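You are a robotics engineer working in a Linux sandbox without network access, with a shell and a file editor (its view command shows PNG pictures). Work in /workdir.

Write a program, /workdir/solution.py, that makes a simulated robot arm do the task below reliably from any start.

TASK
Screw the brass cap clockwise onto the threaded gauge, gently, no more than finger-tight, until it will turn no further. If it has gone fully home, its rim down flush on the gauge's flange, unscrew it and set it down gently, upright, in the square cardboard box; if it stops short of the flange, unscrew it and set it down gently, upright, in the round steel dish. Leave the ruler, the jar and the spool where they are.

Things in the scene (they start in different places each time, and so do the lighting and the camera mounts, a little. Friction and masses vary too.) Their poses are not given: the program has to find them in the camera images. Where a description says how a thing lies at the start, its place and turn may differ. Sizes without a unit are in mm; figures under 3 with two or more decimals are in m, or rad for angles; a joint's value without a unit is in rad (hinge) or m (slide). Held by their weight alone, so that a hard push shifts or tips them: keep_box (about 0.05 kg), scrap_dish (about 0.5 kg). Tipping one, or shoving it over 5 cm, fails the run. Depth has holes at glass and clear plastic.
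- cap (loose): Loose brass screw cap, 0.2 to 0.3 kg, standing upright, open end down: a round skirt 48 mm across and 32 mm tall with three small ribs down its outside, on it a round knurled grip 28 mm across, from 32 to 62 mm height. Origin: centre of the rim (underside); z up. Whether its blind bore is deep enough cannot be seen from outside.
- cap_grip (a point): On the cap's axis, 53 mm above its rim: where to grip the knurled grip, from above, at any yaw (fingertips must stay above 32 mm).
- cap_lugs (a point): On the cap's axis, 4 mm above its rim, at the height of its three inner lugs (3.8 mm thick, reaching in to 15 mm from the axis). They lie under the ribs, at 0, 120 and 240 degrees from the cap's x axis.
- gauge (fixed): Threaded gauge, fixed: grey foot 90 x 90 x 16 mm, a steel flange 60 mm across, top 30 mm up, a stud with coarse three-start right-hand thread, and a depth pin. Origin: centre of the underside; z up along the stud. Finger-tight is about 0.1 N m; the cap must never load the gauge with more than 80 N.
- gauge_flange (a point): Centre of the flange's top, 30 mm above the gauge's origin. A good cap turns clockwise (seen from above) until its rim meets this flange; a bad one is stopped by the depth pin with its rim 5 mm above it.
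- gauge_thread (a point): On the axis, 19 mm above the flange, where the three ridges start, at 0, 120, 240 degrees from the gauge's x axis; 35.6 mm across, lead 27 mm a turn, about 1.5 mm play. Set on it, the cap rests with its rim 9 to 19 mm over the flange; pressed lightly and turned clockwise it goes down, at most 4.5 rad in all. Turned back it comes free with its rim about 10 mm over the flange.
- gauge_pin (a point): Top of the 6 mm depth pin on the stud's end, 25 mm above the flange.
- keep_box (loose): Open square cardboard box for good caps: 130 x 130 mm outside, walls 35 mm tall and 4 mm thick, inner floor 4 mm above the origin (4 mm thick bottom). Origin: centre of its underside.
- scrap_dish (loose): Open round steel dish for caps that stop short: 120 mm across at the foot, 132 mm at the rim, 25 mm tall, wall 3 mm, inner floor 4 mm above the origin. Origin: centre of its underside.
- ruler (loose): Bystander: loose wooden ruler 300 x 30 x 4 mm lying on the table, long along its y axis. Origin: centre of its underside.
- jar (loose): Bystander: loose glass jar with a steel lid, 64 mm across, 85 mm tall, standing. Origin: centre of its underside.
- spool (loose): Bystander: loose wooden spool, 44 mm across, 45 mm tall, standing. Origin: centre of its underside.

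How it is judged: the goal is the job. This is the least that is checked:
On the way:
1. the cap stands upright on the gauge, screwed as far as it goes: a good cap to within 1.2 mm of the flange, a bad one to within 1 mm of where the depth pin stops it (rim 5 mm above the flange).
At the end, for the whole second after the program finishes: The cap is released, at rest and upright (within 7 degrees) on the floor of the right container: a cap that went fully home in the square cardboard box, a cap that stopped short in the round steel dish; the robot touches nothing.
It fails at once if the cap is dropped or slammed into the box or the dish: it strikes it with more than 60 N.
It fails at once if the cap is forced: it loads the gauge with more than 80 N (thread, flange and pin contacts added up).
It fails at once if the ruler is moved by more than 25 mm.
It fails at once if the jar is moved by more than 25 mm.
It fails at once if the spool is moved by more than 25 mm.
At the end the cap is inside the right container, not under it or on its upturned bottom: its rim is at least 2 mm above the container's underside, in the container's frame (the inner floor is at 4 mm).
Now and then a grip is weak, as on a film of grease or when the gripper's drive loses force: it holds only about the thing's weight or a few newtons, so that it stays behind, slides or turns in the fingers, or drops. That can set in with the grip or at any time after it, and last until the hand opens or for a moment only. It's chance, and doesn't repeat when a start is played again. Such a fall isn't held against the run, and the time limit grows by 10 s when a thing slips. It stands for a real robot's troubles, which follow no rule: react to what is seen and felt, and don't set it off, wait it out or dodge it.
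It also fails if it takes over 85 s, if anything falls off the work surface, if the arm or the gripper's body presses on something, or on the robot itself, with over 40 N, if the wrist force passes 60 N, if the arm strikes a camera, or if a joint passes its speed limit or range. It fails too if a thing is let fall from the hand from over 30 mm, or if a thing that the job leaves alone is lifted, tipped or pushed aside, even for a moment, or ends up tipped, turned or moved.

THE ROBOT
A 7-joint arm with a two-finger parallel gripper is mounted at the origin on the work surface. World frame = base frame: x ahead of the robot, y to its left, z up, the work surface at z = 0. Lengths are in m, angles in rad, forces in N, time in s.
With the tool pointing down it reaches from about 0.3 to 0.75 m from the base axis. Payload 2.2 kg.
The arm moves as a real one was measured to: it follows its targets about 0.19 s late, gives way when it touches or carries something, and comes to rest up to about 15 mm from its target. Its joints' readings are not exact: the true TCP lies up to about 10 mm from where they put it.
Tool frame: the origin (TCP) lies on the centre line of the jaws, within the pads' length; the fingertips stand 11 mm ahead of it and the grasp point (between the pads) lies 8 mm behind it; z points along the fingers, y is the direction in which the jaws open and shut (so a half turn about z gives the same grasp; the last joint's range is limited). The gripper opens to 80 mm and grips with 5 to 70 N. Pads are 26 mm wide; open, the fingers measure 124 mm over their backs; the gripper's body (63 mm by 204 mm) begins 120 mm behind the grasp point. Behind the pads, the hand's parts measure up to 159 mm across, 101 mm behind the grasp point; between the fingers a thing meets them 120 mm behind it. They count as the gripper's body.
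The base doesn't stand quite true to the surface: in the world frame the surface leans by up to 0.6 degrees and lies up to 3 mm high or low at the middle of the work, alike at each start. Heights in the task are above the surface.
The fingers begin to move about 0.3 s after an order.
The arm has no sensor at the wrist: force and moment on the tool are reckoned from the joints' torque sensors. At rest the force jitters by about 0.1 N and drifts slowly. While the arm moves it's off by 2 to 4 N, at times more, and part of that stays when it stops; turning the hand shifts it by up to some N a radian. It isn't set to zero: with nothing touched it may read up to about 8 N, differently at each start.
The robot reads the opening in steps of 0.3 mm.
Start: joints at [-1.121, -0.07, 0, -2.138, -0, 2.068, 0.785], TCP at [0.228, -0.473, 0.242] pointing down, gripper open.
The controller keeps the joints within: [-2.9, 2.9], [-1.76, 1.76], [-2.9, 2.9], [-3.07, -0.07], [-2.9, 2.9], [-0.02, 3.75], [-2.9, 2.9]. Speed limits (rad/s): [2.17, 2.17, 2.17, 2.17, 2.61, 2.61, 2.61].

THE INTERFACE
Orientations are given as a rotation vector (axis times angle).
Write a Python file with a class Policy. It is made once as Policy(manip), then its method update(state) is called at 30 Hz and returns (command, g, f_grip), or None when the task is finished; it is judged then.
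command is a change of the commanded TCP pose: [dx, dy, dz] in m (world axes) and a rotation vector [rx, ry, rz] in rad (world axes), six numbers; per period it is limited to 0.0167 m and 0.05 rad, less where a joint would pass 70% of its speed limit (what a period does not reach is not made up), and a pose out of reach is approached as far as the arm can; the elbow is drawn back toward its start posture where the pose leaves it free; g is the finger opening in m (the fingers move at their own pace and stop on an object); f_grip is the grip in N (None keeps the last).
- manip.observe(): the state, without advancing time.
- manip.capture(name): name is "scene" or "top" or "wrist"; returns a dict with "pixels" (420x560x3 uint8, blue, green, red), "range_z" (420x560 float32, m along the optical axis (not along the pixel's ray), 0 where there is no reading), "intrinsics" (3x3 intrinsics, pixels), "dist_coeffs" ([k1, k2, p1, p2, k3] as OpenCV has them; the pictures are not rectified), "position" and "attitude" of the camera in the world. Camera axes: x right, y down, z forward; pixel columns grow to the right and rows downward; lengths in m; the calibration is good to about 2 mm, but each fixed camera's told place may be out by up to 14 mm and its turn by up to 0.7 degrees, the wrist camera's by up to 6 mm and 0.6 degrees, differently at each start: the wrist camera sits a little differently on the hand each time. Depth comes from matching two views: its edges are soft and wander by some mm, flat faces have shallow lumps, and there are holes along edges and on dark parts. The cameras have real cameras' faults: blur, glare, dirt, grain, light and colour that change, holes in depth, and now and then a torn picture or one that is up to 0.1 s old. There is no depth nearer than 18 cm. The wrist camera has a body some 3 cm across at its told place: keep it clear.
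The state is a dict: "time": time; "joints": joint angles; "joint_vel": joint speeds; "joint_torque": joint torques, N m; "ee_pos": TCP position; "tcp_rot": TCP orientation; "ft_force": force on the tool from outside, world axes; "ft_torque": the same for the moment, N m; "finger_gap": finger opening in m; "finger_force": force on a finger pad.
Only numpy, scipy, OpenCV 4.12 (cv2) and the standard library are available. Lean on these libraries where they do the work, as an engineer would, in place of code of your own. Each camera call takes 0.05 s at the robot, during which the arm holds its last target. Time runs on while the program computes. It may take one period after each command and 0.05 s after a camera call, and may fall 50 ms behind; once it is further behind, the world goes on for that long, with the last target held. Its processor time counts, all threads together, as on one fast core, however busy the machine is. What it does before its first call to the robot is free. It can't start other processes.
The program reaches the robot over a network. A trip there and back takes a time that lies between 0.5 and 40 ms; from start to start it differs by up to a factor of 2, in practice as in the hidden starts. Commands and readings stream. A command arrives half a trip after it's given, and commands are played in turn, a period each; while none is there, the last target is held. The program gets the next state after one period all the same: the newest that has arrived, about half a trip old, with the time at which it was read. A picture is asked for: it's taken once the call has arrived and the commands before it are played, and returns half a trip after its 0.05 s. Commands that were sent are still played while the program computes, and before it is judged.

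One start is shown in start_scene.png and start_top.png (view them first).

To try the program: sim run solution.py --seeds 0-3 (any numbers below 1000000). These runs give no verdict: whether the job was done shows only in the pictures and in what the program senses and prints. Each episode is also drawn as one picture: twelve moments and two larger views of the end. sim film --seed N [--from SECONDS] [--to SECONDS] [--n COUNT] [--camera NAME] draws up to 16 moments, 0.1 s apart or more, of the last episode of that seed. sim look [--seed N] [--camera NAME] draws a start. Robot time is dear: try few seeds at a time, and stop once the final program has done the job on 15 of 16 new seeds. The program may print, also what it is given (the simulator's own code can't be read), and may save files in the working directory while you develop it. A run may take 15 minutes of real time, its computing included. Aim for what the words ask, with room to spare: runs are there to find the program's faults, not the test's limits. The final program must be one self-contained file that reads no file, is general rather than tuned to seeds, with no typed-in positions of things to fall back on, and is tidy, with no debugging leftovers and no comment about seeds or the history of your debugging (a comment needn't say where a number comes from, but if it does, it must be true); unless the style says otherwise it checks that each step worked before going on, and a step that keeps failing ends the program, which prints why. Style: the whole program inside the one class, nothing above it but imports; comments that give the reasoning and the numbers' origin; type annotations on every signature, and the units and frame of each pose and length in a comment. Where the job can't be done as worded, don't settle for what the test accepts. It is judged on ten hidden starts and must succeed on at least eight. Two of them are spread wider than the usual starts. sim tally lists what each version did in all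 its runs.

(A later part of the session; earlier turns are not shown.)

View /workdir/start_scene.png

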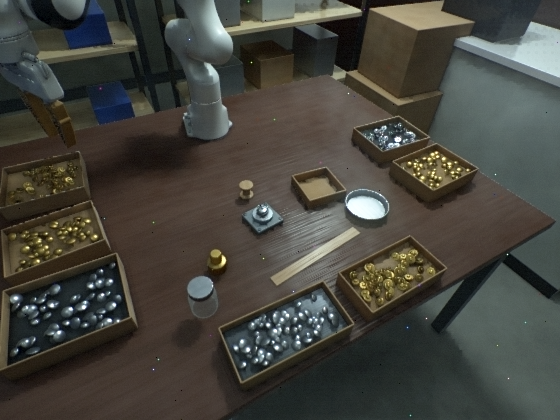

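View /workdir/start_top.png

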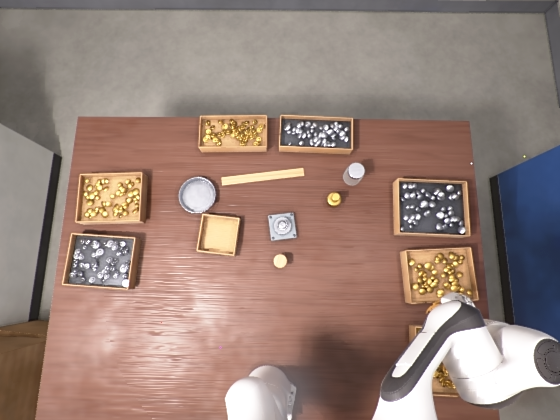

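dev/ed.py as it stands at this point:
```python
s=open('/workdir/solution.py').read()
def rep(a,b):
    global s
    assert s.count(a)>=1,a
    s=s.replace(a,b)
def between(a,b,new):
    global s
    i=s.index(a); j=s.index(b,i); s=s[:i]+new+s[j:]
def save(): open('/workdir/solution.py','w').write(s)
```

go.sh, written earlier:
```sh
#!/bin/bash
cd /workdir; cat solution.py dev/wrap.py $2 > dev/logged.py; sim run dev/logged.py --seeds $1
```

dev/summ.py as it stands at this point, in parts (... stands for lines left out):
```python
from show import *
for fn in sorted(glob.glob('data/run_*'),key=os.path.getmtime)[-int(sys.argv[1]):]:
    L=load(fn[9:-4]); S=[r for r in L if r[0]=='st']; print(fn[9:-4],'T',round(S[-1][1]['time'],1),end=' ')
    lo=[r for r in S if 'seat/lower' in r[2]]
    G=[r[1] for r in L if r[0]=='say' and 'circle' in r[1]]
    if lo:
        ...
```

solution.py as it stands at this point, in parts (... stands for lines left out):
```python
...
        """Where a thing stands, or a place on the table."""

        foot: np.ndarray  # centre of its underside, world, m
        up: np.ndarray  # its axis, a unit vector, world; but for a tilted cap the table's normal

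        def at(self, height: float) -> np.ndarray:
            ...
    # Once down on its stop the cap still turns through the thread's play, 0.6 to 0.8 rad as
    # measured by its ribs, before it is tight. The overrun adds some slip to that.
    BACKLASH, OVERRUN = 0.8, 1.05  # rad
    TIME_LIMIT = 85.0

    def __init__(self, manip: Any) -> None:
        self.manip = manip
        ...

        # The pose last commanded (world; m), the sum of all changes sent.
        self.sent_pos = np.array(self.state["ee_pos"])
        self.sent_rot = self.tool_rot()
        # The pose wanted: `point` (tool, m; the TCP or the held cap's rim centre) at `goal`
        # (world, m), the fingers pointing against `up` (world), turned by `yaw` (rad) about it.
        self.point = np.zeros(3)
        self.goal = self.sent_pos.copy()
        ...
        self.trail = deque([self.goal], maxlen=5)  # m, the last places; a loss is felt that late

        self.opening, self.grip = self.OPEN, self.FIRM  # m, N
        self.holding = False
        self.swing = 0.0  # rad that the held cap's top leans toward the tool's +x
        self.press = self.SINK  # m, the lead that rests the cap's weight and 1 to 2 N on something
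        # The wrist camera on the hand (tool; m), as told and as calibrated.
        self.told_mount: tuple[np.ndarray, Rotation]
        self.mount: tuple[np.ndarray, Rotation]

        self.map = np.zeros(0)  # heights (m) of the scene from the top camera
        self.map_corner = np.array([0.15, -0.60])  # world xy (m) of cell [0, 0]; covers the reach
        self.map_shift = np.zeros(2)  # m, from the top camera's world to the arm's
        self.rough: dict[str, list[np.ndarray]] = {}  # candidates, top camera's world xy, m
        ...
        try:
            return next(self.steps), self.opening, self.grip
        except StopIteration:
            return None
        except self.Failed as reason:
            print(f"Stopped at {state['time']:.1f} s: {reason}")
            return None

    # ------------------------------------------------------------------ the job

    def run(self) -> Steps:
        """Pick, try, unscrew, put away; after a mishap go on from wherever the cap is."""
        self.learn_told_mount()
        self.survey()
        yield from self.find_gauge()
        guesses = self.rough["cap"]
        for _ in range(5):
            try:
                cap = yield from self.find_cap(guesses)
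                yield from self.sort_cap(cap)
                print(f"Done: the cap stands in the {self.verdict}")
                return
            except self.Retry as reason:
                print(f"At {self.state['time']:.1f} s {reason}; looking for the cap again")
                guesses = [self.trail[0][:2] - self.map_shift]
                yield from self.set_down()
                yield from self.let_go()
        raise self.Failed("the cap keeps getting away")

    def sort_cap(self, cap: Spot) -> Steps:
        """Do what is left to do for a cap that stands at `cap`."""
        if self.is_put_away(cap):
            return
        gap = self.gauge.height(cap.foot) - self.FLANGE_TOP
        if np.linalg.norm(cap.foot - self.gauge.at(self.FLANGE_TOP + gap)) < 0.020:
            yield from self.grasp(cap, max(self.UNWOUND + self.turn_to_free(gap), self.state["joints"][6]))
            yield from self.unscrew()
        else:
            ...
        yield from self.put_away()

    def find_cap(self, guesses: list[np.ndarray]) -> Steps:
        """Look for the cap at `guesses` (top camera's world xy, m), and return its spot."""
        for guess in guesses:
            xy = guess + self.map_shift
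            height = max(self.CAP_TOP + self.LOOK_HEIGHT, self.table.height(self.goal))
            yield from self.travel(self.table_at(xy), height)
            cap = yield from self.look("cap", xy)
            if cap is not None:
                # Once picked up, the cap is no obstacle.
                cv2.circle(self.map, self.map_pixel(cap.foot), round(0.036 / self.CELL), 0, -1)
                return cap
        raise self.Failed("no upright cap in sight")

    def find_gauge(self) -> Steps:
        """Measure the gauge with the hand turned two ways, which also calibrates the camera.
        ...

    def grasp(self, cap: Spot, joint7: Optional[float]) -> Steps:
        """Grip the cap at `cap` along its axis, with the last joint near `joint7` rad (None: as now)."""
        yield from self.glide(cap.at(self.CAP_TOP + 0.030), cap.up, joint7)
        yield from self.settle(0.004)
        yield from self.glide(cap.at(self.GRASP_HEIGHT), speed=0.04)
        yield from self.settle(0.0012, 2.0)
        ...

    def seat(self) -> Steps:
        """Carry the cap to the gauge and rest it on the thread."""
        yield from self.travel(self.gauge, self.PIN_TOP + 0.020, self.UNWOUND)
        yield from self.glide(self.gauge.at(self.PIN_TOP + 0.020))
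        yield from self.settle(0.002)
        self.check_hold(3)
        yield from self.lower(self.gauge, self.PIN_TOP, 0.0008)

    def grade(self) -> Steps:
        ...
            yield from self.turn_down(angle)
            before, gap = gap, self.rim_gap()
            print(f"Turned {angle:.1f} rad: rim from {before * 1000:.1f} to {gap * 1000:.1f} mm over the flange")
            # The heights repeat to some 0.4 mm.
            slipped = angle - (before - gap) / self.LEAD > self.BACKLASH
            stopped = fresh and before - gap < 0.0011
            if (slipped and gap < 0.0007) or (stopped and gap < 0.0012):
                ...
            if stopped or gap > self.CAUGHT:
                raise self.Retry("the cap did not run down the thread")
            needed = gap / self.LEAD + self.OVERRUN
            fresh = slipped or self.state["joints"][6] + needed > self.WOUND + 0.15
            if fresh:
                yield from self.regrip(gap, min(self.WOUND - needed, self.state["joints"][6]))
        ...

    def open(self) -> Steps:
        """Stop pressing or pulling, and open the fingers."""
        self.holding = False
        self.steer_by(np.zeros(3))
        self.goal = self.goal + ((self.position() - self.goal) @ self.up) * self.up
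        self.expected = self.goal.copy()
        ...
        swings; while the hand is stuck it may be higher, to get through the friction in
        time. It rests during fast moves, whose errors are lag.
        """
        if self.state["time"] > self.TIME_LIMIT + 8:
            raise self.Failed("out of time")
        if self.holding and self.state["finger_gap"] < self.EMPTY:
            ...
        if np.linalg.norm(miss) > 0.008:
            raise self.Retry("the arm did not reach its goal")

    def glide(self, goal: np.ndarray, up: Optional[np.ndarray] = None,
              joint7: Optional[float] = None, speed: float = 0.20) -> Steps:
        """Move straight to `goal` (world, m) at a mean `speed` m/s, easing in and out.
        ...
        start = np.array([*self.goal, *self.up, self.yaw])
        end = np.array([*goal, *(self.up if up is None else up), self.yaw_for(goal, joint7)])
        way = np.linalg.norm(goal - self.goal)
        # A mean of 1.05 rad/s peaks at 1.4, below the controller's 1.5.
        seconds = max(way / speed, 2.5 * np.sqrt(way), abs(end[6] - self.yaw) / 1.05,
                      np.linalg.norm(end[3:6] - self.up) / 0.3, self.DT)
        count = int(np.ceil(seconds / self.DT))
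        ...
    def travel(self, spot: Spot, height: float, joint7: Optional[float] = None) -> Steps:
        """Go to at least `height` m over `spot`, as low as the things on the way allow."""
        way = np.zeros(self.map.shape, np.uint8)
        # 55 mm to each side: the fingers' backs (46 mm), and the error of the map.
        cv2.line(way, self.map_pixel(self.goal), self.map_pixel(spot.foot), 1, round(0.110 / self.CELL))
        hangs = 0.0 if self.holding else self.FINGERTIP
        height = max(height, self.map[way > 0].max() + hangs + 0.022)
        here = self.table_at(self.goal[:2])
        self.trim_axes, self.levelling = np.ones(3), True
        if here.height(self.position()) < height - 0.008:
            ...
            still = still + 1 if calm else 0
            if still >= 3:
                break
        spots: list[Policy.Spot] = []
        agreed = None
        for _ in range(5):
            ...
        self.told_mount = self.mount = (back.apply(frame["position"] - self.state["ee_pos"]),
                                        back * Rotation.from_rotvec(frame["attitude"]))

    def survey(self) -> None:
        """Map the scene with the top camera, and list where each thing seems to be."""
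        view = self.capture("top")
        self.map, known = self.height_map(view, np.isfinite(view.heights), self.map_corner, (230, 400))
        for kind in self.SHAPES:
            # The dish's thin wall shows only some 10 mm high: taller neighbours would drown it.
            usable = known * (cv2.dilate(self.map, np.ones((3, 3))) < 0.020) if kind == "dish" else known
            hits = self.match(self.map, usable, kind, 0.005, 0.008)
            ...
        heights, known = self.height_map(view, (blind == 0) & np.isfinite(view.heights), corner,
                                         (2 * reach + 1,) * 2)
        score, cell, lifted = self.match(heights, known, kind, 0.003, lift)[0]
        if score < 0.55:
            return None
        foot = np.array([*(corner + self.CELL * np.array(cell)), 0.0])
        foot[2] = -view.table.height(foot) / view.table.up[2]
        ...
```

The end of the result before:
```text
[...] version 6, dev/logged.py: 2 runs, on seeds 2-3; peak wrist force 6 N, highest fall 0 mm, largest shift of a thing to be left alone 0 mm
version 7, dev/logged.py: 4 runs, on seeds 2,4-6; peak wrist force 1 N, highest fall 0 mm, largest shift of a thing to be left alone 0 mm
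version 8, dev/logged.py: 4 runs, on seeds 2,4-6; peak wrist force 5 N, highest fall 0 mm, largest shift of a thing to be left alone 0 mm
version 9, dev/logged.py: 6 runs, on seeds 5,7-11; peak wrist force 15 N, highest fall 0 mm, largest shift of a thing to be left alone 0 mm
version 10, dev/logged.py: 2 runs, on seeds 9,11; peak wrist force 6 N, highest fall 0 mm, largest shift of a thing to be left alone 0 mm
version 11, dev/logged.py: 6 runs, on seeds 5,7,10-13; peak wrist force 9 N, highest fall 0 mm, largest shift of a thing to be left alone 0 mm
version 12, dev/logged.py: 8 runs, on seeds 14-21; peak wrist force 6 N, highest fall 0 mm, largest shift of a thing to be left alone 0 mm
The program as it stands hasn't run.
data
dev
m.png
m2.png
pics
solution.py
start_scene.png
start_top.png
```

```bash
cd /workdir && cat dev/offl.py; python3 dev/offl.py 2>&1 | tail -40; cat dev/show.py
```

View /workdir/start_top.png

```text
from common import *
import sys,time; sys.path.insert(0,'.')
from solution import Policy
class M:
    def __init__(s,c): s.c=c; s.i=0
    def observe(s): return s.c[0]['st']
    def capture(s,n):
        if n=='wrist': return s.c[4]
        s.i+=1; return s.c[(s.i-1)%3]
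for f in sorted(glob.glob('data/snap_*')):
    p=Policy(M(pickle.load(open(f,'rb')))); om=p.match; sc=[]
    p.match=lambda *a:(r:=om(*a),sc.append([round(x[0],2) for x in r]))[0]
    t=time.time(); p.learn_told_mount(); p.survey(); print(*[f'{k}{v[0].round(2)}{s}' for (k,v),s in zip(p.rough.items(),sc)],round(time.time()-t,2))
cap[ 0.61 -0.28][0.98, 0.97, 0.69] gauge[0.64 0.09][0.98, 0.77, 0.72] box[0.44 0.22][0.81, 0.38, 0.35] dish[0.63 0.35][0.67, 0.43, 0.42] 0.53
cap[ 0.65 -0.2 ][0.98, 0.94, 0.78] gauge[ 0.64 -0.08][0.98, 0.67, 0.66] box[0.54 0.34][0.82, 0.38, 0.35] dish[0.55 0.12][0.8, 0.42, 0.41] 0.52
cap[ 0.4  -0.22][0.98, 0.93, 0.71] gauge[ 0.6  -0.08][0.98, 0.85, 0.71] box[0.58 0.29][0.79, 0.39, 0.35] dish[0.38 0.21][0.78, 0.48, 0.44] 0.53
cap[ 0.43 -0.19][0.98, 0.95, 0.73] gauge[0.56 0.01][0.98, 0.89, 0.72] box[0.55 0.32][0.85, 0.37, 0.37] dish[0.47 0.17][0.78, 0.41, 0.39] 0.52
cap[ 0.63 -0.25][0.98, 0.97, 0.95] gauge[ 0.55 -0.04][0.98, 0.88, 0.71] box[0.66 0.25][0.84, 0.34, 0.34] dish[0.45 0.15][0.78, 0.47, 0.4] 0.53
cap[ 0.54 -0.27][0.98, 0.95, 0.71] gauge[ 0.58 -0.01][0.98, 0.86, 0.71] box[0.32 0.28][0.79, 0.4, 0.38] dish[0.63 0.34][0.76, 0.42, 0.39] 0.53
cap[ 0.52 -0.35][0.97, 0.96, 0.72] gauge[0.68 0.08][0.98, 0.9, 0.73] box[0.58 0.25][0.83, 0.39, 0.36] dish[0.41 0.15][0.8, 0.43, 0.4] 0.53
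cap[ 0.5  -0.08][0.98, 0.97, 0.76] gauge[0.57 0.04][0.98, 0.88, 0.67] box[0.51 0.35][0.84, 0.38, 0.37] dish[0.44 0.14][0.78, 0.47, 0.46] 0.53
cap[ 0.46 -0.36][0.98, 0.98, 0.78] gauge[ 0.53 -0.09][0.99, 0.72, 0.7] box[0.41 0.2 ][0.77, 0.35, 0.34] dish[0.63 0.28][0.69, 0.46, 0.43] 0.53
cap[ 0.41 -0.29][0.97, 0.97, 0.8] gauge[ 0.43 -0.07][0.99, 0.68, 0.64] box[0.43 0.12][0.83, 0.36, 0.35] dish[0.56 0.19][0.74, 0.37, 0.37] 0.52
cap[ 0.49 -0.16][0.98, 0.97, 0.73] gauge[ 0.47 -0.04][0.98, 0.86, 0.7] box[0.56 0.09][0.82, 0.4, 0.37] dish[0.69 0.18][0.65, 0.4, 0.39] 0.52
cap[ 0.5  -0.12][0.97, 0.97, 0.75] gauge[ 0.59 -0.05][0.99, 0.66, 0.63] box[0.5 0.1][0.8, 0.39, 0.39] dish[0.62 0.21][0.69, 0.59, 0.38] 0.52
cap[ 0.65 -0.16][0.97, 0.96, 0.65] gauge[0.57 0.04][0.99, 0.87, 0.69] box[0.41 0.3 ][0.76, 0.35, 0.33] dish[0.59 0.34][0.69, 0.41, 0.38] 0.52
cap[ 0.47 -0.3 ][0.98, 0.95, 0.7] gauge[ 0.54 -0.02][0.99, 0.66, 0.65] box[0.43 0.22][0.81, 0.37, 0.37] dish[0.58 0.17][0.69, 0.44, 0.42] 0.52
from common import *
import sys,os
def load(i=None):
    f=f'data/run_{i}.pkl' if i and i!='-' else max(glob.glob('data/run_*'),key=os.path.getmtime); o=[]; f=open(f,'rb')
    while True:
        try:
            r=pickle.load(f); o.append(r)
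            if r[0]=='cap' and r[3]['pixels'].ndim<3: r[3]['pixels']=cv2.imdecode(r[3]['pixels'],1); r[3]['range_z']=(r[3]['range_z']/2e4).astype(np.float32)
        except Exception: return o
if __name__=='__main__':
    a=sys.argv[1:]; L=load(a[0] if a else None); t0,t1,n=(float(a[1]),float(a[2]),int(a[3])) if len(a)>1 else (0,0,1); last='';k=0
    for r in L:
        if r[0]=='say' and (len(a)<2 or t0<float(r[1][1:r[1].index(']')])<t1): print('     ',r[1])
        if r[0]=='st':
            _,st,w,g,p,e,tr,ti,gr=r; k+=1; w=w.replace('sort_cap/','')
            if (w!=last and len(a)<2) or (t0<st['time']<t1 and k%n==0):
                print(f"{st['time']:5.2f} z{p[2]*1e3:6.1f} g-p{((g-p)*1e3).round(1)} tr{(tr*1e3).round(1)} ti{(ti[:2]*1e3).round()} F{st['ft_force'].round(1)} q7 {st['joints'][6]:.2f} t7 {st['joint_torque'][6]:.2f} gap {st['finger_gap']*1e3:.1f} f {st['finger_force']:.1f} {w}")
            last=w
```

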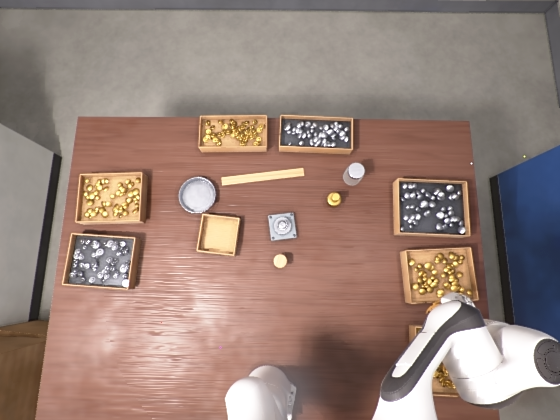

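```bash
cd /workdir && cp solution.py dev/v12.py && cat > dev/e20.py <<'EOF'
from ed import *
rep('''    TIME_LIMIT = 85.0
''','''    TIME_LIMIT = 95.0  # s: the task's 85, and the 10 granted after a slip
''')
rep('self.TIME_LIMIT + 8','self.TIME_LIMIT')
rep('''        up: np.ndarray  # its axis, a unit vector, world; but for a tilted cap the table's normal''',
    '''        up: np.ndarray  # unit vector, world: the table's normal, or a tilted cap's own axis''')
rep('''        self.sent_rot = self.tool_rot()
''','''        self.sent_rot = self.tool_rot()
        self.home = self.sent_pos.copy()  # world, m; from here the arm hides nothing from the top camera
''')
between('''        self.learn_told_mount()
        self.survey()''','''    def sort_cap(''','''        self.learn_told_mount()
        self.survey(tuple(self.SHAPES))
        yield from self.find_gauge()
        guesses = self.rough["cap"]
        for _ in range(5):
            try:
                cap = yield from self.find_cap(guesses)
                if cap is None:
                    cap = yield from self.search_table()
                yield from self.sort_cap(cap)
                print(f"Done: the cap stands in the {self.verdict}")
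                return
            except self.Retry as reason:
                print(f"At {self.state['time']:.1f} s {reason}; looking for the cap again")
                guesses = [self.trail[0][:2] - self.map_shift]
                yield from self.set_down()
                yield from self.let_go()
        raise self.Failed("the cap keeps getting away")

''')
rep('''        if np.linalg.norm(cap.foot - self.gauge.at(self.FLANGE_TOP + gap)) < 0.020:
''','''        # Nearer to the gauge's axis than its own radius, the cap can only be on the stud.
        if np.linalg.norm(cap.foot - self.gauge.at(self.FLANGE_TOP + gap)) < self.SKIRT_RADIUS:
''')
rep('''and return its spot."""
        for guess in guesses:''','''and return its spot or None."""
        for guess in guesses:''')
rep('''                # Once picked up, the cap is no obstacle.
''','''                # Once picked up, the cap is no obstacle; the top camera smears it to 36 mm.
''')
rep('''        raise self.Failed("no upright cap in sight")
''','''        return None

    def search_table(self) -> Steps:
        """Take the arm out of the top camera's way, find the cap anywhere, and return its spot."""
        yield from self.glide(np.array([*self.goal[:2], self.home[2]]))
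        yield from self.glide(self.home, speed=0.25)
        yield from self.wait(0.4)
        self.survey(("cap",))
        cap = yield from self.find_cap(self.rough["cap"])
        if cap is None:
            raise self.Failed("no upright cap in sight")
        return cap
''')
rep('''        yield from self.glide(cap.at(self.CAP_TOP + 0.030), cap.up, joint7)
''','''        # The fingertips pause 19 mm over the cap, so that they come down centred.
        yield from self.glide(cap.at(self.CAP_TOP + 0.030), cap.up, joint7)
''')
rep('''        yield from self.travel(self.gauge, self.PIN_TOP + 0.020, self.UNWOUND)
        yield from self.glide(self.gauge.at(self.PIN_TOP + 0.020))
        yield from self.settle(0.002)
        self.check_hold(3)
''','''        hover = self.PIN_TOP + 0.020  # m, the rim's height; `travel` may end higher
        yield from self.travel(self.gauge, hover, self.UNWOUND)
        yield from self.glide(self.gauge.at(hover))
        yield from self.settle(0.002)
        self.check_hold(3)
        # 0.8 mm is about half the thread's play.
''')
rep('''            # The heights repeat to some 0.4 mm.
''','''            # As measured, a cap on the flange reads -0.1 to 0.5 mm and one on the pin 4.3 to 5.9 mm.
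''')
rep('''            fresh = slipped or self.state''','''            # Grip afresh after a slip, or if the last joint lacks room for the next stroke.
            fresh = slipped or self.state''')
rep('''        self.holding = False
        self.steer_by(np.zeros(3))
        self.goal =''','''        self.holding = False
        self.steer_by(np.zeros(3))
        self.goal =''')
rep('''        # 55 mm to each side: the fingers' backs (46 mm), and the error of the map.
''','''        # 55 mm to each side: the fingers' backs (22 mm beyond the pads), and the map's error.
''')
rep('''        height = max(height, self.map[way > 0].max() + hangs + 0.022)
''','''        # The 22 mm are for the arm's sag on the way and a cap that slides in the fingers.
        height = max(height, self.map[way > 0].max() + hangs + 0.022)
''')
rep('''    def survey(self) -> None:
        """Map the scene with the top camera, and list where each thing seems to be."""''','''    def survey(self, kinds: tuple[str, ...]) -> None:
        """Map the scene with the top camera, and list where the things of `kinds` seem to be."""''')
rep('''        for kind in self.SHAPES:
            # The dish's''','''        for kind in kinds:
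            # The dish's''')
rep('''        if score < 0.55:
''','''        if score < 0.55:  # the box, the faintest, was seen to score over 0.7
''')
rep('''        spots: list[Policy.Spot] = []''','''        spots: list[Policy.Spot] = []''')
rep('''    def glide(self, goal: np.ndarray, up''','''    def glide(self, goal: np.ndarray, up''')
rep('''        # A mean of 1.05 rad/s peaks at 1.4, below the controller's 1.5.
''','''        # The root keeps short moves under 0.9 m/s^2. A mean of 1.05 rad/s peaks at 1.4, below
        # the controller's 1.5.
''')
rep('''        self.map_corner = np.array([0.15, -0.60])  # world xy (m) of cell [0, 0]; covers the reach''',
    '''        self.map_corner = np.array([0.15, -0.60])  # world xy (m) of cell [0, 0]; spans the work area''')
save()
EOF
cd dev && python3 e20.py && cd .. && python3 -c "import solution" && awk 'length>120{print FILENAME": "FNR": "length}' solution.py
cat > dev/drop.py <<'EOF'

    # dev: let go of the cap once, in a chosen step
    _done=False; _t0=None
    _upd=update
    def update(s,st):
        r=s._upd(st)
        if r is None: return r
        w=s._where()
        if not s._done and s._cond(w,st):
            s._done=True; s._t0=st['time']; print('DEV RELEASE at',round(st['time'],1),w)
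        if s._t0 is not None and st['time']-s._t0<s._dur and s.opening==0: return r[0],0.031,r[2]
        return r
    _dur=0.7
EOF
cat dev/drop.py > dev/dropA.py; cat >> dev/dropA.py <<'EOF'
    _n=0
    def _cond(s,w,st):
        if 'unscrew' in w and s.state['joint_vel'][6]<-0.5: s._n+=1
        return s._n>45
EOF
cat dev/drop.py > dev/dropB.py; cat >> dev/dropB.py <<'EOF'
    _n=0
    def _cond(s,w,st):
        if 'seat/travel/glide' in w and np.linalg.norm((s.goal-s.expected)[:2])>0.02: s._n+=1
        return s._n>3
EOF
cat dev/drop.py > dev/dropC.py; cat >> dev/dropC.py <<'EOF'
    def _cond(s,w,st):
        return 'seat/lower' in w and s.gauge.height(s.position())<0.056
EOF
dev/go.sh 22 dev/dropA.py; dev/go.sh 23 dev/dropB.py; dev/go.sh 24 dev/dropC.py
```

```text
seed 22: ran (50.19 s, 0.67 s of it while the program computed)
  peaks (forces smoothed over 0.04 s; joint_speed as a share of its limit): {'wrist_N': 6.08, 'joint_speed': 0.53}
  printed:
    id 9305400888
    Turned 3.5 rad: rim from 15.6 to 4.5 mm over the flange
    Turned 0.6 rad: rim from 4.5 to 4.5 mm over the flange
    DEV RELEASE at 36.3 sort_cap/unscrew
    Done: the cap stands in the dish
seed 22 drawn, picture: /workdir/pics/film_51_22.png
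1 run
seed 23: ran (31.22 s, 0.63 s of it while the program computed)
  peaks (forces smoothed over 0.04 s; joint_speed as a share of its limit): {'wrist_N': 3.52, 'joint_speed': 0.53}
  printed:
    id 811293155
    DEV RELEASE at 14.7 sort_cap/seat/travel/glide
    At 15.9 s the fingers closed on nothing; looking for the cap again
    Stopped at 29.9 s: no upright cap in sight
seed 23 drawn, picture: /workdir/pics/film_52_23.png
1 run
seed 24: ran (42.83 s, 0.84 s of it while the program computed)
  peaks (forces smoothed over 0.04 s; joint_speed as a share of its limit): {'wrist_N': 4.0, 'joint_speed': 0.54}
  printed:
    id 9059174529
    DEV RELEASE at 21.1 sort_cap/seat/lower
    Turned 1.8 rad: rim from 8.2 to 0.7 mm over the flange
    Turned 1.2 rad: rim from 0.7 to -0.1 mm over the flange
    Done: the cap stands in the box
seed 24 drawn, picture: /workdir/pics/film_53_24.png
1 run
```

View /workdir/pics/film_52_23.png

```bash
cd /workdir && python3 dev/show.py 811293155 | tail -70; python3 dev/show.py 9305400888 36 40 4;  python3 dev/show.py 9059174529 20.5 25 4; sim film --seed 23 --from 14.7 --to 16.3 --n 16; sim tally | tail -4
```

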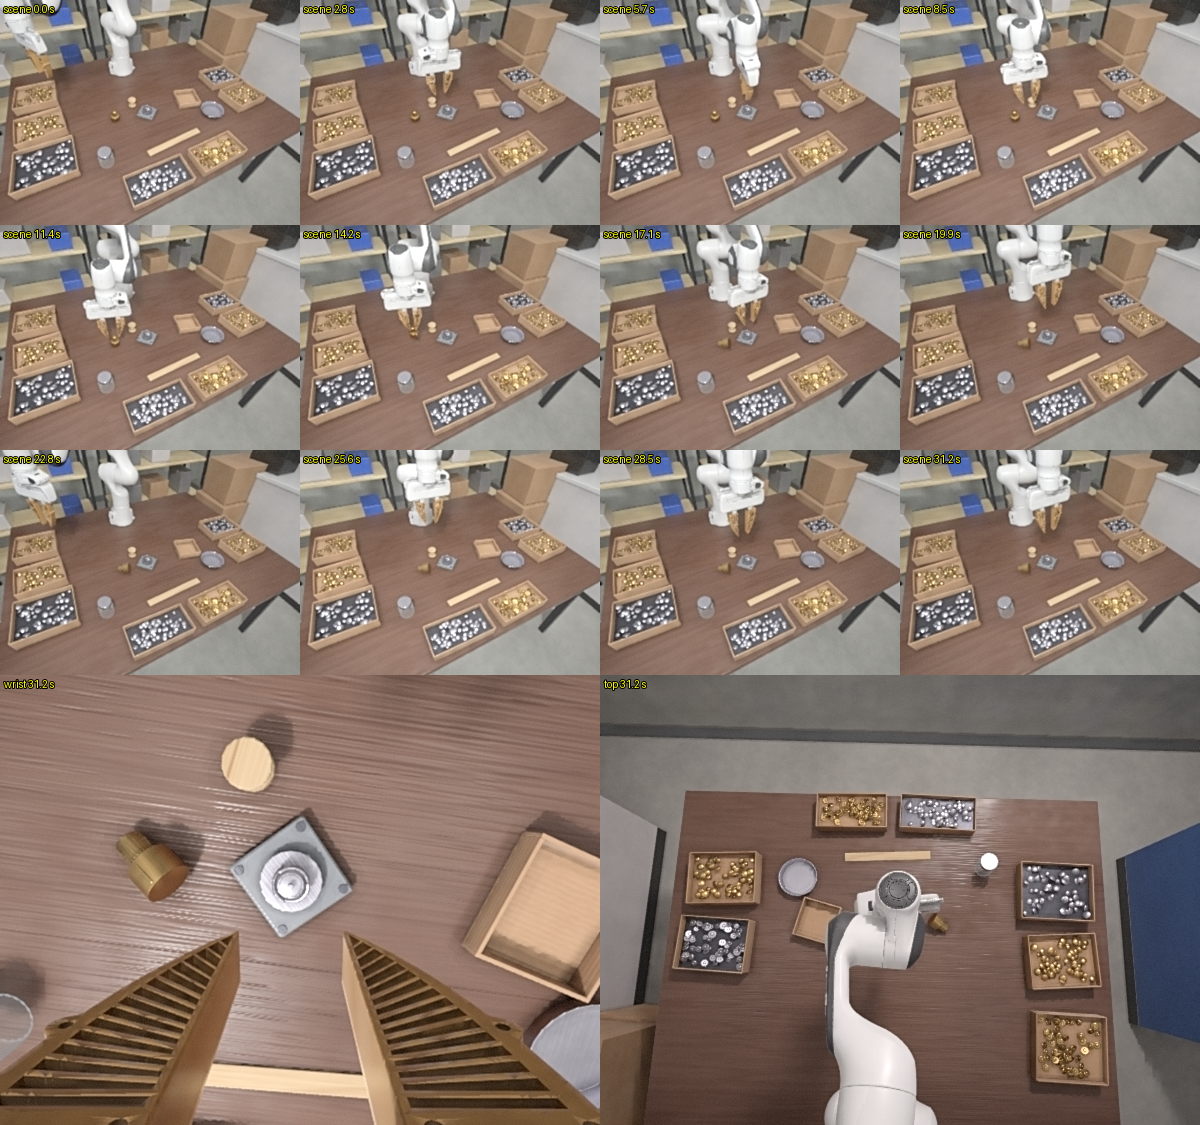

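```text
      [9.7] match cap [0.9845 0.     0.    ] 0.0042
      [9.7] capfit [ 0.4537 -0.2163  0.0074] [ 0.001  -0.0013  0.    ]
 9.82 z 133.3 g-p[ 2.3 -2.   2.9] tr[ 3.  -4.7 -1.4] ti[2. 2.] F[-14.9  -5.5  -1.4] q7 -2.53 t7 -2.32 gap 49.9 f 0.0 grasp/glide
10.32 z 117.6 g-p[  0.6  -2.7 -18.3] tr[ 3.5 -5.  -1. ] ti[1. 5.] F[-12.7  -6.7  -0.6] q7 -2.53 t7 -1.80 gap 49.9 f 0.0 grasp/settle
10.56 z  98.8 g-p[ 0.8 -0.5  0.4] tr[ 3.6 -5.1 -0.6] ti[ 0. -4.] F[-14.3  -5.8  -0. ] q7 -2.53 t7 -2.08 gap 49.9 f 0.0 grasp/glide
11.59 z  66.8 g-p[-2.   1.2 -7.4] tr[ 4.1 -5.1  0.6] ti[ 3. -4.] F[-13.5  -5.4   1.6] q7 -2.53 t7 -1.90 gap 49.9 f 0.0 grasp/settle
12.39 z  59.0 g-p[-0.5  0.1  0.3] tr[ 0.1 -3.  -0.1] ti[ 1. -6.] F[-13.1  -5.1   0.7] q7 -2.53 t7 -1.85 gap 49.9 f 0.0 grasp/close
13.03 z  58.7 g-p[-0.3 -0.4  0.7] tr[-0.4 -3.3  1.7] ti[ 0. -6.] F[-12.4  -4.6   0. ] q7 -2.53 t7 -1.74 gap 25.1 f 20.0 grasp/close/wait
      [13.2] hold [0.0001 0.     0.0518] -0.0 [0.03 0.  ]
13.22 z   6.9 g-p[ 0.  -0.4  1.1] tr[-0.4 -3.3  1.8] ti[ 0. -6.] F[-12.2  -4.3   0.2] q7 -2.53 t7 -1.74 gap 25.1 f 20.0 seat/travel/glide
13.99 z  51.6 g-p[-2.4 -0.5 31. ] tr[-0.4 -3.4  2. ] ti[1. 5.] F[-13.9  -7.9  -3.6] q7 -2.53 t7 -1.88 gap 25.1 f 20.0 seat/travel/settle
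14.32 z  76.7 g-p[-2.2 -0.6  5.9] tr[-0.9 -4.   2.5] ti[ 3. 13.] F[-14.8  -4.4  -5.2] q7 -2.53 t7 -2.26 gap 25.1 f 20.0 seat/travel/glide
15.43 z  80.3 g-p[-2.3 17.4  2.3] tr[-1.1 -4.   3. ] ti[3. 9.] F[-11.5  -5.1   1.1] q7 -2.53 t7 -1.82 gap 31.1 f 0.0 seat/glide
15.46 z  80.3 g-p[-2.8 12.1  2.3] tr[-1.1 -4.   3. ] ti[3. 9.] F[-11.5  -4.    1. ] q7 -2.53 t7 -1.81 gap 31.1 f 0.0 seat/settle
15.93 z 132.1 g-p[-3.1  0.8 -0. ] tr[-2.6 -5.   4.3] ti[2. 9.] F[-13.6  -6.   -0.9] q7 -2.53 t7 -2.51 gap 16.8 f 0.0 let_go/open
16.76 z 132.0 g-p[-2.7  2.4  0.2] tr[-0.3  0.3  0. ] ti[1. 8.] F[-11.8  -5.4  -1.3] q7 -2.53 t7 -2.21 gap 47.1 f 0.0 let_go/glide
17.93 z 176.2 g-p[-0.1 -2.5 25.8] tr[-1.4  1.2  0.2] ti[3. 6.] F[-12.   -5.7  -2.3] q7 -2.53 t7 -2.07 gap 49.9 f 0.0 find_cap/travel/glide
17.96 z 180.2 g-p[-0.3 -2.5 21.8] tr[-1.4  1.2  0.2] ti[4. 6.] F[-12.6  -5.9  -1.5] q7 -2.53 t7 -2.13 gap 49.9 f 0.0 find_cap/travel/settle
18.23 z 196.7 g-p[-0.1 -2.6  5.3] tr[-1.6  0.3  0.7] ti[ 6. 11.] F[-11.8  -6.1  -1. ] q7 -2.53 t7 -1.97 gap 49.9 f 0.0 find_cap/travel/glide
18.39 z 196.7 g-p[ 3.7 -0.3  5.3] tr[-1.4 -0.3  1.6] ti[5. 9.] F[-11.6  -5.8  -1.5] q7 -2.53 t7 -2.02 gap 49.9 f 0.0 find_cap/look
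      [18.6] match cap [0.9582 0.1471 0.1272] 0.0105
      [18.6] capfit None
      [18.7] match cap [0.9582 0.1439 0.1342] 0.0104
      [18.7] capfit None
      [18.8] match cap [0.9576 0.1396 0.1296] 0.0106
      [18.8] capfit None
      [18.9] match cap [0.9603 0.1367 0.1291] 0.0105
      [18.9] capfit None
      [19.0] match cap [0.9574 0.142  0.1309] 0.0105
      [19.0] capfit None
19.11 z 198.2 g-p[ 2.8 -1.8  4.2] tr[-1.3 -0.4  1.8] ti[ 4. 10.] F[-11.7  -5.8  -1.7] q7 -2.53 t7 -2.03 gap 49.9 f 0.0 search_table/glide
21.71 z 244.9 g-p[  2.3 -22.   -2.5] tr[-0.9 -0.9  2.4] ti[13. -4.] F[-17.2  -2.5  -0.3] q7 -2.52 t7 -1.20 gap 49.9 f 0.0 search_table/wait
      [22.1] match cap [0.9552 0.8947 0.7744] -0.002
22.11 z 241.9 g-p[ 5.8 -5.5  0.6] tr[ 0.7 -1.5  2.5] ti[ 13. -13.] F[-16.4  -2.   -0.7] q7 -2.52 t7 -0.97 gap 49.9 f 0.0 search_table/find_cap/travel/glide
24.46 z 237.4 g-p[-0.8 14.9  0.8] tr[ 2.2 -2.3  2.5] ti[26. -4.] F[-12.7  -6.2  -1.8] q7 -2.58 t7 -2.33 gap 49.9 f 0.0 search_table/find_cap/look
      [25.1] match cap [0.9337 0.6662 0.    ] 0.001
      [25.1] capfit None
      [25.2] match cap [0.934  0.5945 0.    ] 0.0006
      [25.2] capfit None
      [25.3] match cap [0.9449 0.7152 0.    ] 0.0
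      [25.3] capfit None
      [25.4] match cap [0.935 0.767 0.   ] 0.0006
      [25.4] capfit None
      [25.5] match cap [0.9401 0.7076 0.    ] 0.0006
      [25.5] capfit None
25.57 z 238.1 g-p[-3.4  2.9  0.1] tr[ 1.9 -2.1  2.5] ti[14.  1.] F[-12.1  -7.    0.4] q7 -2.58 t7 -2.10 gap 49.9 f 0.0 search_table/find_cap/travel/glide
26.51 z 244.8 g-p[ 26.4 -21.   -4.1] tr[ 1.4 -1.8  2.5] ti[-12.  18.] F[-15.4  -5.2   1.2] q7 -2.56 t7 -2.18 gap 49.9 f 0.0 search_table/find_cap/look
      [27.2] match cap [0.8805 0.     0.    ] 0.006
      [27.2] capfit None
      [27.3] match cap [0.8851 0.     0.    ] 0.0058
      [27.3] capfit None
      [27.4] match cap [0.8812 0.     0.    ] 0.0062
      [27.4] capfit None
      [27.5] match cap [0.8854 0.     0.    ] 0.0058
      [27.5] capfit None
      [27.6] match cap [0.8877 0.     0.    ] 0.0057
      [27.6] capfit None
27.69 z 238.9 g-p[ 0.7 -4.6  1.8] tr[ 1.5 -2.1  2.8] ti[-15.  13.] F[-15.3  -3.6  -1.5] q7 -2.56 t7 -2.09 gap 49.9 f 0.0 search_table/find_cap/travel/glide
28.62 z 236.4 g-p[-13.8  17.2   1.4] tr[ 1.7 -2.7  3.2] ti[-5.  1.] F[-13.1  -4.4  -0.2] q7 -2.56 t7 -1.88 gap 49.9 f 0.0 search_table/find_cap/look
      [29.4] match cap [0.9607 0.9424 0.1338] 0.0103
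      [29.4] capfit None
      [29.5] match cap [0.9605 0.9385 0.1339] 0.0103
      [29.5] capfit None
      [29.6] match cap [0.9601 0.9475 0.1273] 0.0103
      [29.6] capfit None
      [29.7] match cap [0.9605 0.9441 0.1428] 0.0104
      [29.7] capfit None
      [29.8] match cap [0.9622 0.9467 0.1348] 0.0105
      [29.8] capfit None
29.91 z 236.9 g-p[-7.7  0.2  0.9] tr[ 1.7 -2.7  3.2] ti[-6.  1.] F[-11.4  -6.   -1.2] q7 -2.56 t7 -1.78 gap 49.9 f 0.0 
36.02 z  39.2 g-p[-0.6  0.5  5.6] tr[ 1.9 -4.   6.4] ti[-5.  3.] F[ 2.7 -2.5 -9.7] q7 -0.18 t7 -0.69 gap 25.5 f 19.9 unscrew
36.15 z  39.8 g-p[-1.2 -0.1  5.6] tr[ 1.8 -4.   6.4] ti[-6.  4.] F[ 2.8 -2.8 -9.6] q7 -0.32 t7 -0.65 gap 25.5 f 19.9 unscrew
36.28 z  40.4 g-p[-1.8 -0.3  5.6] tr[ 1.6 -4.1  6.4] ti[-7.  5.] F[  2.2  -4.4 -11.3] q7 -0.46 t7 -0.36 gap 25.5 f 19.9 unscrew
36.42 z  40.9 g-p[-2.4 -0.4  5.6] tr[ 1.3 -4.2  6.4] ti[-7.  6.] F[  2.2  -3.1 -10.8] q7 -0.60 t7 -0.40 gap 25.5 f 19.9 unscrew
36.55 z  41.5 g-p[-3.  -0.9  5.6] tr[ 0.9 -4.3  6.4] ti[-9.  7.] F[ 1.9 -2.1 -8.6] q7 -0.74 t7 -0.48 gap 25.5 f 20.0 unscrew
36.68 z  42.1 g-p[-3.1 -1.2  5.6] tr[ 0.4 -4.5  6.4] ti[-9.  7.] F[ 2.1 -2.7 -8.7] q7 -0.89 t7 -0.19 gap 27.6 f 0.8 unscrew
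36.82 z  44.9 g-p[-4.7 -1.   4.7] tr[-0.2 -4.9  6.4] ti[-9. 12.] F[ 2.2 -1.4 -5.1] q7 -1.03 t7 -0.30 gap 30.7 f 0.0 unscrew
36.95 z  48.0 g-p[-6.3 -0.8  3.5] tr[-1.  -5.1  6.4] ti[-8. 17.] F[ 2.5 -1.8 -6. ] q7 -1.17 t7 -0.22 gap 31.1 f 0.2 unscrew
37.08 z  49.7 g-p[-6.  -0.7  3.8] tr[-1.8 -5.3  6.4] ti[-8. 16.] F[ 1.4  0.8 -4.8] q7 -1.32 t7 -0.52 gap 31.1 f 0.1 unscrew
37.22 z  51.5 g-p[-5.5 -0.6  2.1] tr[-2.6 -5.6  6.4] ti[-8. 14.] F[ 2.8  0.2 -5.5] q7 -1.46 t7 -0.28 gap 31.1 f 0.0 unscrew/wait
37.35 z  53.2 g-p[-4.8 -0.1  0.4] tr[-3.3 -5.6  6.4] ti[-8. 13.] F[ 1.5 -0.1 -7.2] q7 -1.55 t7 -0.29 gap 30.7 f 0.0 unscrew/wait
      [37.4] hold [0.0005 0.     0.0644] 0.0394 [-0.06  0.06]
37.68 z  41.2 g-p[-4.2 -0.2  1.9] tr[-3.8 -5.7  6.4] ti[-8. 11.] F[ 1.7 -0.6 -7. ] q7 -1.59 t7 -0.27 gap 24.8 f 19.9 unscrew
37.82 z  41.2 g-p[-4.2 -0.1  4.6] tr[-4.6 -5.7  6.4] ti[-8. 11.] F[ 1.8  0.2 -7.6] q7 -1.59 t7 -0.40 gap 24.8 f 19.9 unscrew
37.95 z  41.5 g-p[-3.7  0.1  6.9] tr[-5.1 -5.8  6.4] ti[-7.  9.] F[ 1.9  0.2 -8. ] q7 -1.59 t7 -0.38 gap 24.8 f 19.9 unscrew
38.08 z  42.1 g-p[-2.7  0.8  9. ] tr[-5.5 -5.7  6.4] ti[-4.  7.] F[ 2.1  0.9 -8.8] q7 -1.59 t7 -0.45 gap 24.8 f 19.9 unscrew
38.22 z  43.2 g-p[-1.7  0.8 10.6] tr[-5.8 -5.5  6.4] ti[-0.  4.] F[ 2.2  0.1 -9.2] q7 -1.59 t7 -0.27 gap 24.8 f 19.9 unscrew
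38.35 z  45.0 g-p[-1.7  0.9 11.4] tr[-6.1 -5.2  6.4] ti[4. 4.] F[ 2.4 -0.1 -9.9] q7 -1.59 t7 -0.24 gap 24.8 f 19.9 unscrew
38.48 z  46.3 g-p[-1.8  1.2 12.8] tr[-6.5 -5.   6.4] ti[7. 5.] F[  3.    0.3 -11.5] q7 -1.59 t7 -0.14 gap 24.8 f 19.9 unscrew
38.62 z  47.0 g-p[-1.7  1.3 14.5] tr[-6.9 -4.7  6.4] ti[10.  4.] F[  2.9   0.2 -12.2] q7 -1.60 t7 -0.13 gap 24.8 f 19.9 unscrew
38.75 z  49.5 g-p[-2.   1.6 14.2] tr[-7.2 -4.4  6.4] ti[14.  6.] F[  1.4   0.1 -10.6] q7 -1.60 t7 -0.31 gap 24.8 f 19.9 unscrew
38.88 z  54.1 g-p[-0.2  3.1 12.2] tr[-7.4 -4.1  6.4] ti[17.  3.] F[ 2.  -0.3 -9.6] q7 -1.63 t7 -0.25 gap 24.8 f 19.9 unscrew
      [39.0] hold [0.0008 0.     0.0646] 0.0557 [-0.07  0.03]
39.08 z  59.8 g-p[2.8 7.7 9. ] tr[-7.  -2.9  7.3] ti[19. -2.] F[  1.6  -0.2 -10.1] q7 -1.66 t7 -0.39 gap 24.8 f 19.9 put_away/travel/glide
39.22 z  62.0 g-p[3.3 7.9 9.2] tr[-6.6 -1.8  8. ] ti[18. -2.] F[  2.7  -1.  -11. ] q7 -1.66 t7 -0.24 gap 24.8 f 19.9 put_away/travel/settle
39.35 z  63.9 g-p[3.9 6.6 7.2] tr[-5.6  0.1  9.7] ti[16. -3.] F[  3.9  -1.2 -11.1] q7 -1.66 t7 -0.15 gap 24.8 f 19.9 put_away/travel/settle
39.48 z  66.2 g-p[4.1 4.6 5. ] tr[-4.5  1.5 10.9] ti[14. -3.] F[  3.1  -0.3 -11. ] q7 -1.67 t7 -0.31 gap 24.8 f 19.9 put_away/travel/settle
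39.62 z  67.9 g-p[4.3 2.6 3.3] tr[-3.   2.4 11.8] ti[12. -2.] F[ 1.7 -0.4 -9.7] q7 -1.67 t7 -0.32 gap 24.8 f 19.9 put_away/travel/settle
39.75 z  68.9 g-p[4.1 1.2 2.3] tr[-1.6  2.8 12.4] ti[10. -3.] F[  1.5   0.3 -10.6] q7 -1.67 t7 -0.46 gap 24.8 f 19.9 put_away/travel/settle
39.88 z  70.1 g-p[1.9 5.7 1. ] tr[-0.8  3.1 12.7] ti[ 9. -2.] F[  1.3  -0.6 -11.1] q7 -1.67 t7 -0.32 gap 24.8 f 19.9 put_away/travel/glide
20.62 z  64.6 g-p[ 1.6  0.3 -3.3] tr[ 6.9 -3.6  2. ] ti[-3.  0.] F[ 3.7  0.6 -0.7] q7 -2.53 t7 0.40 gap 25.5 f 20.0 seat/lower
20.76 z  62.0 g-p[ 1.3  0.  -2.3] tr[ 7.3 -3.6  1.9] ti[-3.  0.] F[ 3.7  1.1 -0.9] q7 -2.53 t7 0.44 gap 25.5 f 20.0 seat/lower
20.89 z  59.8 g-p[ 1.  -0.2 -1.7] tr[ 7.5 -3.6  1.9] ti[-3.  0.] F[ 3.9  0.1 -0.3] q7 -2.53 t7 0.28 gap 25.5 f 20.0 seat/lower
21.02 z  58.2 g-p[ 0.7 -0.2 -1.7] tr[ 7.7 -3.7  2.3] ti[-3.  0.] F[ 3.5 -0.1 -0.4] q7 -2.53 t7 0.28 gap 25.5 f 20.0 seat/lower
21.16 z  56.7 g-p[ 0.4 -0.1 -1.8] tr[ 7.9 -3.8  2.4] ti[-3.  0.] F[ 3.9  0.6 -1.1] q7 -2.53 t7 0.37 gap 25.5 f 20.0 seat/lower
21.29 z  55.5 g-p[ 0.2  0.  -2.2] tr[ 8.  -3.8  2.4] ti[-2.  0.] F[ 3.1  0.1 -1.4] q7 -2.53 t7 0.30 gap 25.5 f 20.0 seat/lower
21.43 z  54.1 g-p[-0.1  0.2 -2.4] tr[ 8.  -3.7  2.4] ti[-2.  0.] F[ 2.2  0.1 -1.8] q7 -2.53 t7 0.34 gap 25.5 f 20.0 seat/lower
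21.56 z  53.1 g-p[-0.8  0.2 -3. ] tr[ 7.9 -3.6  2.4] ti[-2.  2.] F[ 1.9 -1.9  1.4] q7 -2.53 t7 0.28 gap 30.0 f 1.4 seat/lower
21.69 z  53.4 g-p[-1.7  0.7 -4.9] tr[ 7.5 -3.4  2.4] ti[-2.  5.] F[2.3 0.1 0.9] q7 -2.53 t7 0.38 gap 31.1 f 0.1 seat/lower
21.82 z  53.3 g-p[-2.1  0.7 -6.3] tr[ 6.9 -2.9  2.4] ti[-1.  6.] F[2.3 0.3 0.9] q7 -2.53 t7 0.43 gap 31.1 f 0.1 seat/lower
21.96 z  52.6 g-p[-2.4  0.5 -6.3] tr[ 6.3 -2.6  2.4] ti[-1.  6.] F[2.4 0.  1.2] q7 -2.53 t7 0.41 gap 31.1 f 0.2 seat/lower
22.09 z  51.7 g-p[-2.5  0.2 -5.6] tr[ 5.4 -2.5  2.4] ti[-1.  7.] F[3.1 0.1 2. ] q7 -2.53 t7 0.41 gap 31.1 f 0.2 grade/wait
22.23 z  51.1 g-p[-2.5  0.2 -5. ] tr[ 4.3 -2.4  2.4] ti[-1.  8.] F[3.6 0.9 2.7] q7 -2.53 t7 0.56 gap 29.3 f 0.3 grade/wait
22.36 z  50.9 g-p[-2.4  0.  -4.7] tr[ 3.4 -2.3  2.4] ti[-0.  8.] F[3.7 0.9 3.3] q7 -2.53 t7 0.50 gap 25.8 f 5.0 grade/wait
      [22.4] hold [0.0035 0.     0.064 ] 0.0382 [ 0.03 -0.02]
22.73 z  39.4 g-p[-2.1  0.1 -5.4] tr[ 2.4 -2.3  2.4] ti[0. 8.] F[3.5 1.4 4. ] q7 -2.53 t7 0.57 gap 25.8 f 5.0 grade/turn_down
22.86 z  39.3 g-p[-2.   0.3 -6.4] tr[ 1.4 -2.3  2.4] ti[0. 8.] F[3.4 2.5 2.9] q7 -2.50 t7 0.91 gap 25.8 f 5.0 grade/turn_down
22.99 z  38.8 g-p[-1.7  0.3 -6.4] tr[ 0.8 -2.1  2.4] ti[2. 9.] F[4.4 1.7 5.1] q7 -2.39 t7 0.69 gap 25.8 f 5.0 grade/turn_down
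23.12 z  38.3 g-p[-1.4  0.1 -6.4] tr[ 0.3 -2.1  2.4] ti[3. 9.] F[5.4 1.1 4.9] q7 -2.26 t7 0.68 gap 25.8 f 5.0 grade/turn_down
23.26 z  37.7 g-p[-1.2  0.3 -6.4] tr[-0.1 -2.   2.4] ti[ 5. 10.] F[5.4 1.6 4.5] q7 -2.12 t7 0.80 gap 25.8 f 5.0 grade/turn_down
23.39 z  37.1 g-p[-0.7  0.5 -6.4] tr[-0.4 -1.8  2.4] ti[ 6. 10.] F[4.2 1.3 4.1] q7 -1.97 t7 0.78 gap 25.8 f 5.0 grade/turn_down
23.52 z  36.5 g-p[-0.2  0.9 -6.4] tr[-0.5 -1.5  2.4] ti[ 8. 10.] F[4.4 0.3 4.9] q7 -1.83 t7 0.70 gap 25.8 f 5.0 grade/turn_down
23.66 z  36.0 g-p[ 0.3  1.1 -6.4] tr[-0.5 -1.2  2.4] ti[9. 9.] F[ 5.2 -0.8  3.8] q7 -1.68 t7 0.75 gap 25.8 f 5.0 grade/turn_down
23.79 z  35.6 g-p[ 0.8  1.2 -6.4] tr[-0.3 -0.5  2.4] ti[10.  9.] F[ 6.6 -0.3  1.7] q7 -1.53 t7 1.02 gap 25.8 f 5.0 grade/turn_down
23.93 z  35.0 g-p[ 1.3  1.3 -6.4] tr[-0.   0.2  2.4] ti[12.  8.] F[ 6.2 -0.1  2. ] q7 -1.39 t7 1.07 gap 25.8 f 5.0 grade/turn_down
24.06 z  34.4 g-p[ 1.4  1.2 -6.4] tr[0.7 0.9 2.4] ti[13.  8.] F[ 6.3 -0.4  1.8] q7 -1.24 t7 1.14 gap 25.8 f 5.0 grade/turn_down
24.19 z  33.6 g-p[ 1.7  1.4 -6.4] tr[1.2 1.7 2.4] ti[14.  7.] F[ 4.3 -1.2  2.5] q7 -1.10 t7 0.89 gap 25.8 f 5.0 grade/turn_down
24.32 z  33.0 g-p[ 1.8  1.6 -6.1] tr[1.4 2.  2.4] ti[16.  7.] F[ 4.8 -1.7  1.4] q7 -0.95 t7 1.03 gap 25.8 f 5.0 grade/turn_down/wait
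24.46 z  32.4 g-p[ 2.   1.3 -5.4] tr[1.4 2.  2.4] ti[17.  6.] F[ 4.3 -1.1  2.4] q7 -0.82 t7 0.80 gap 25.8 f 5.0 grade/turn_down/wait
24.59 z  32.2 g-p[ 2.1  1.2 -5.2] tr[1.4 2.  2.4] ti[17.  6.] F[ 5.8 -1.2  2.4] q7 -0.77 t7 1.26 gap 25.8 f 5.0 grade/turn_down/wait
24.73 z  32.1 g-p[ 2.1  1.3 -5.2] tr[1.4 2.  2.4] ti[17.  6.] F[ 6.  -1.1  2.1] q7 -0.76 t7 1.32 gap 25.8 f 5.0 grade/turn_down/wait
      [24.8] hold [0.0039 0.     0.0641] 0.0307 [ 0.02 -0.04]
picture: /workdir/pics/part_3_23.png
version 13, dev/logged.py: 1 runs, on seeds 22; peak wrist force 6 N, highest fall 0 mm, largest shift of a thing to be left alone 0 mm
version 14, dev/logged.py: 1 runs, on seeds 23; peak wrist force 4 N, highest fall 31 mm, largest shift of a thing to be left alone 0 mm
version 15, dev/logged.py: 1 runs, on seeds 24; peak wrist force 4 N, highest fall 1 mm, largest shift of a thing to be left alone 0 mm
The program as it stands hasn't run.
```

View /workdir/pics/part_3_23.png

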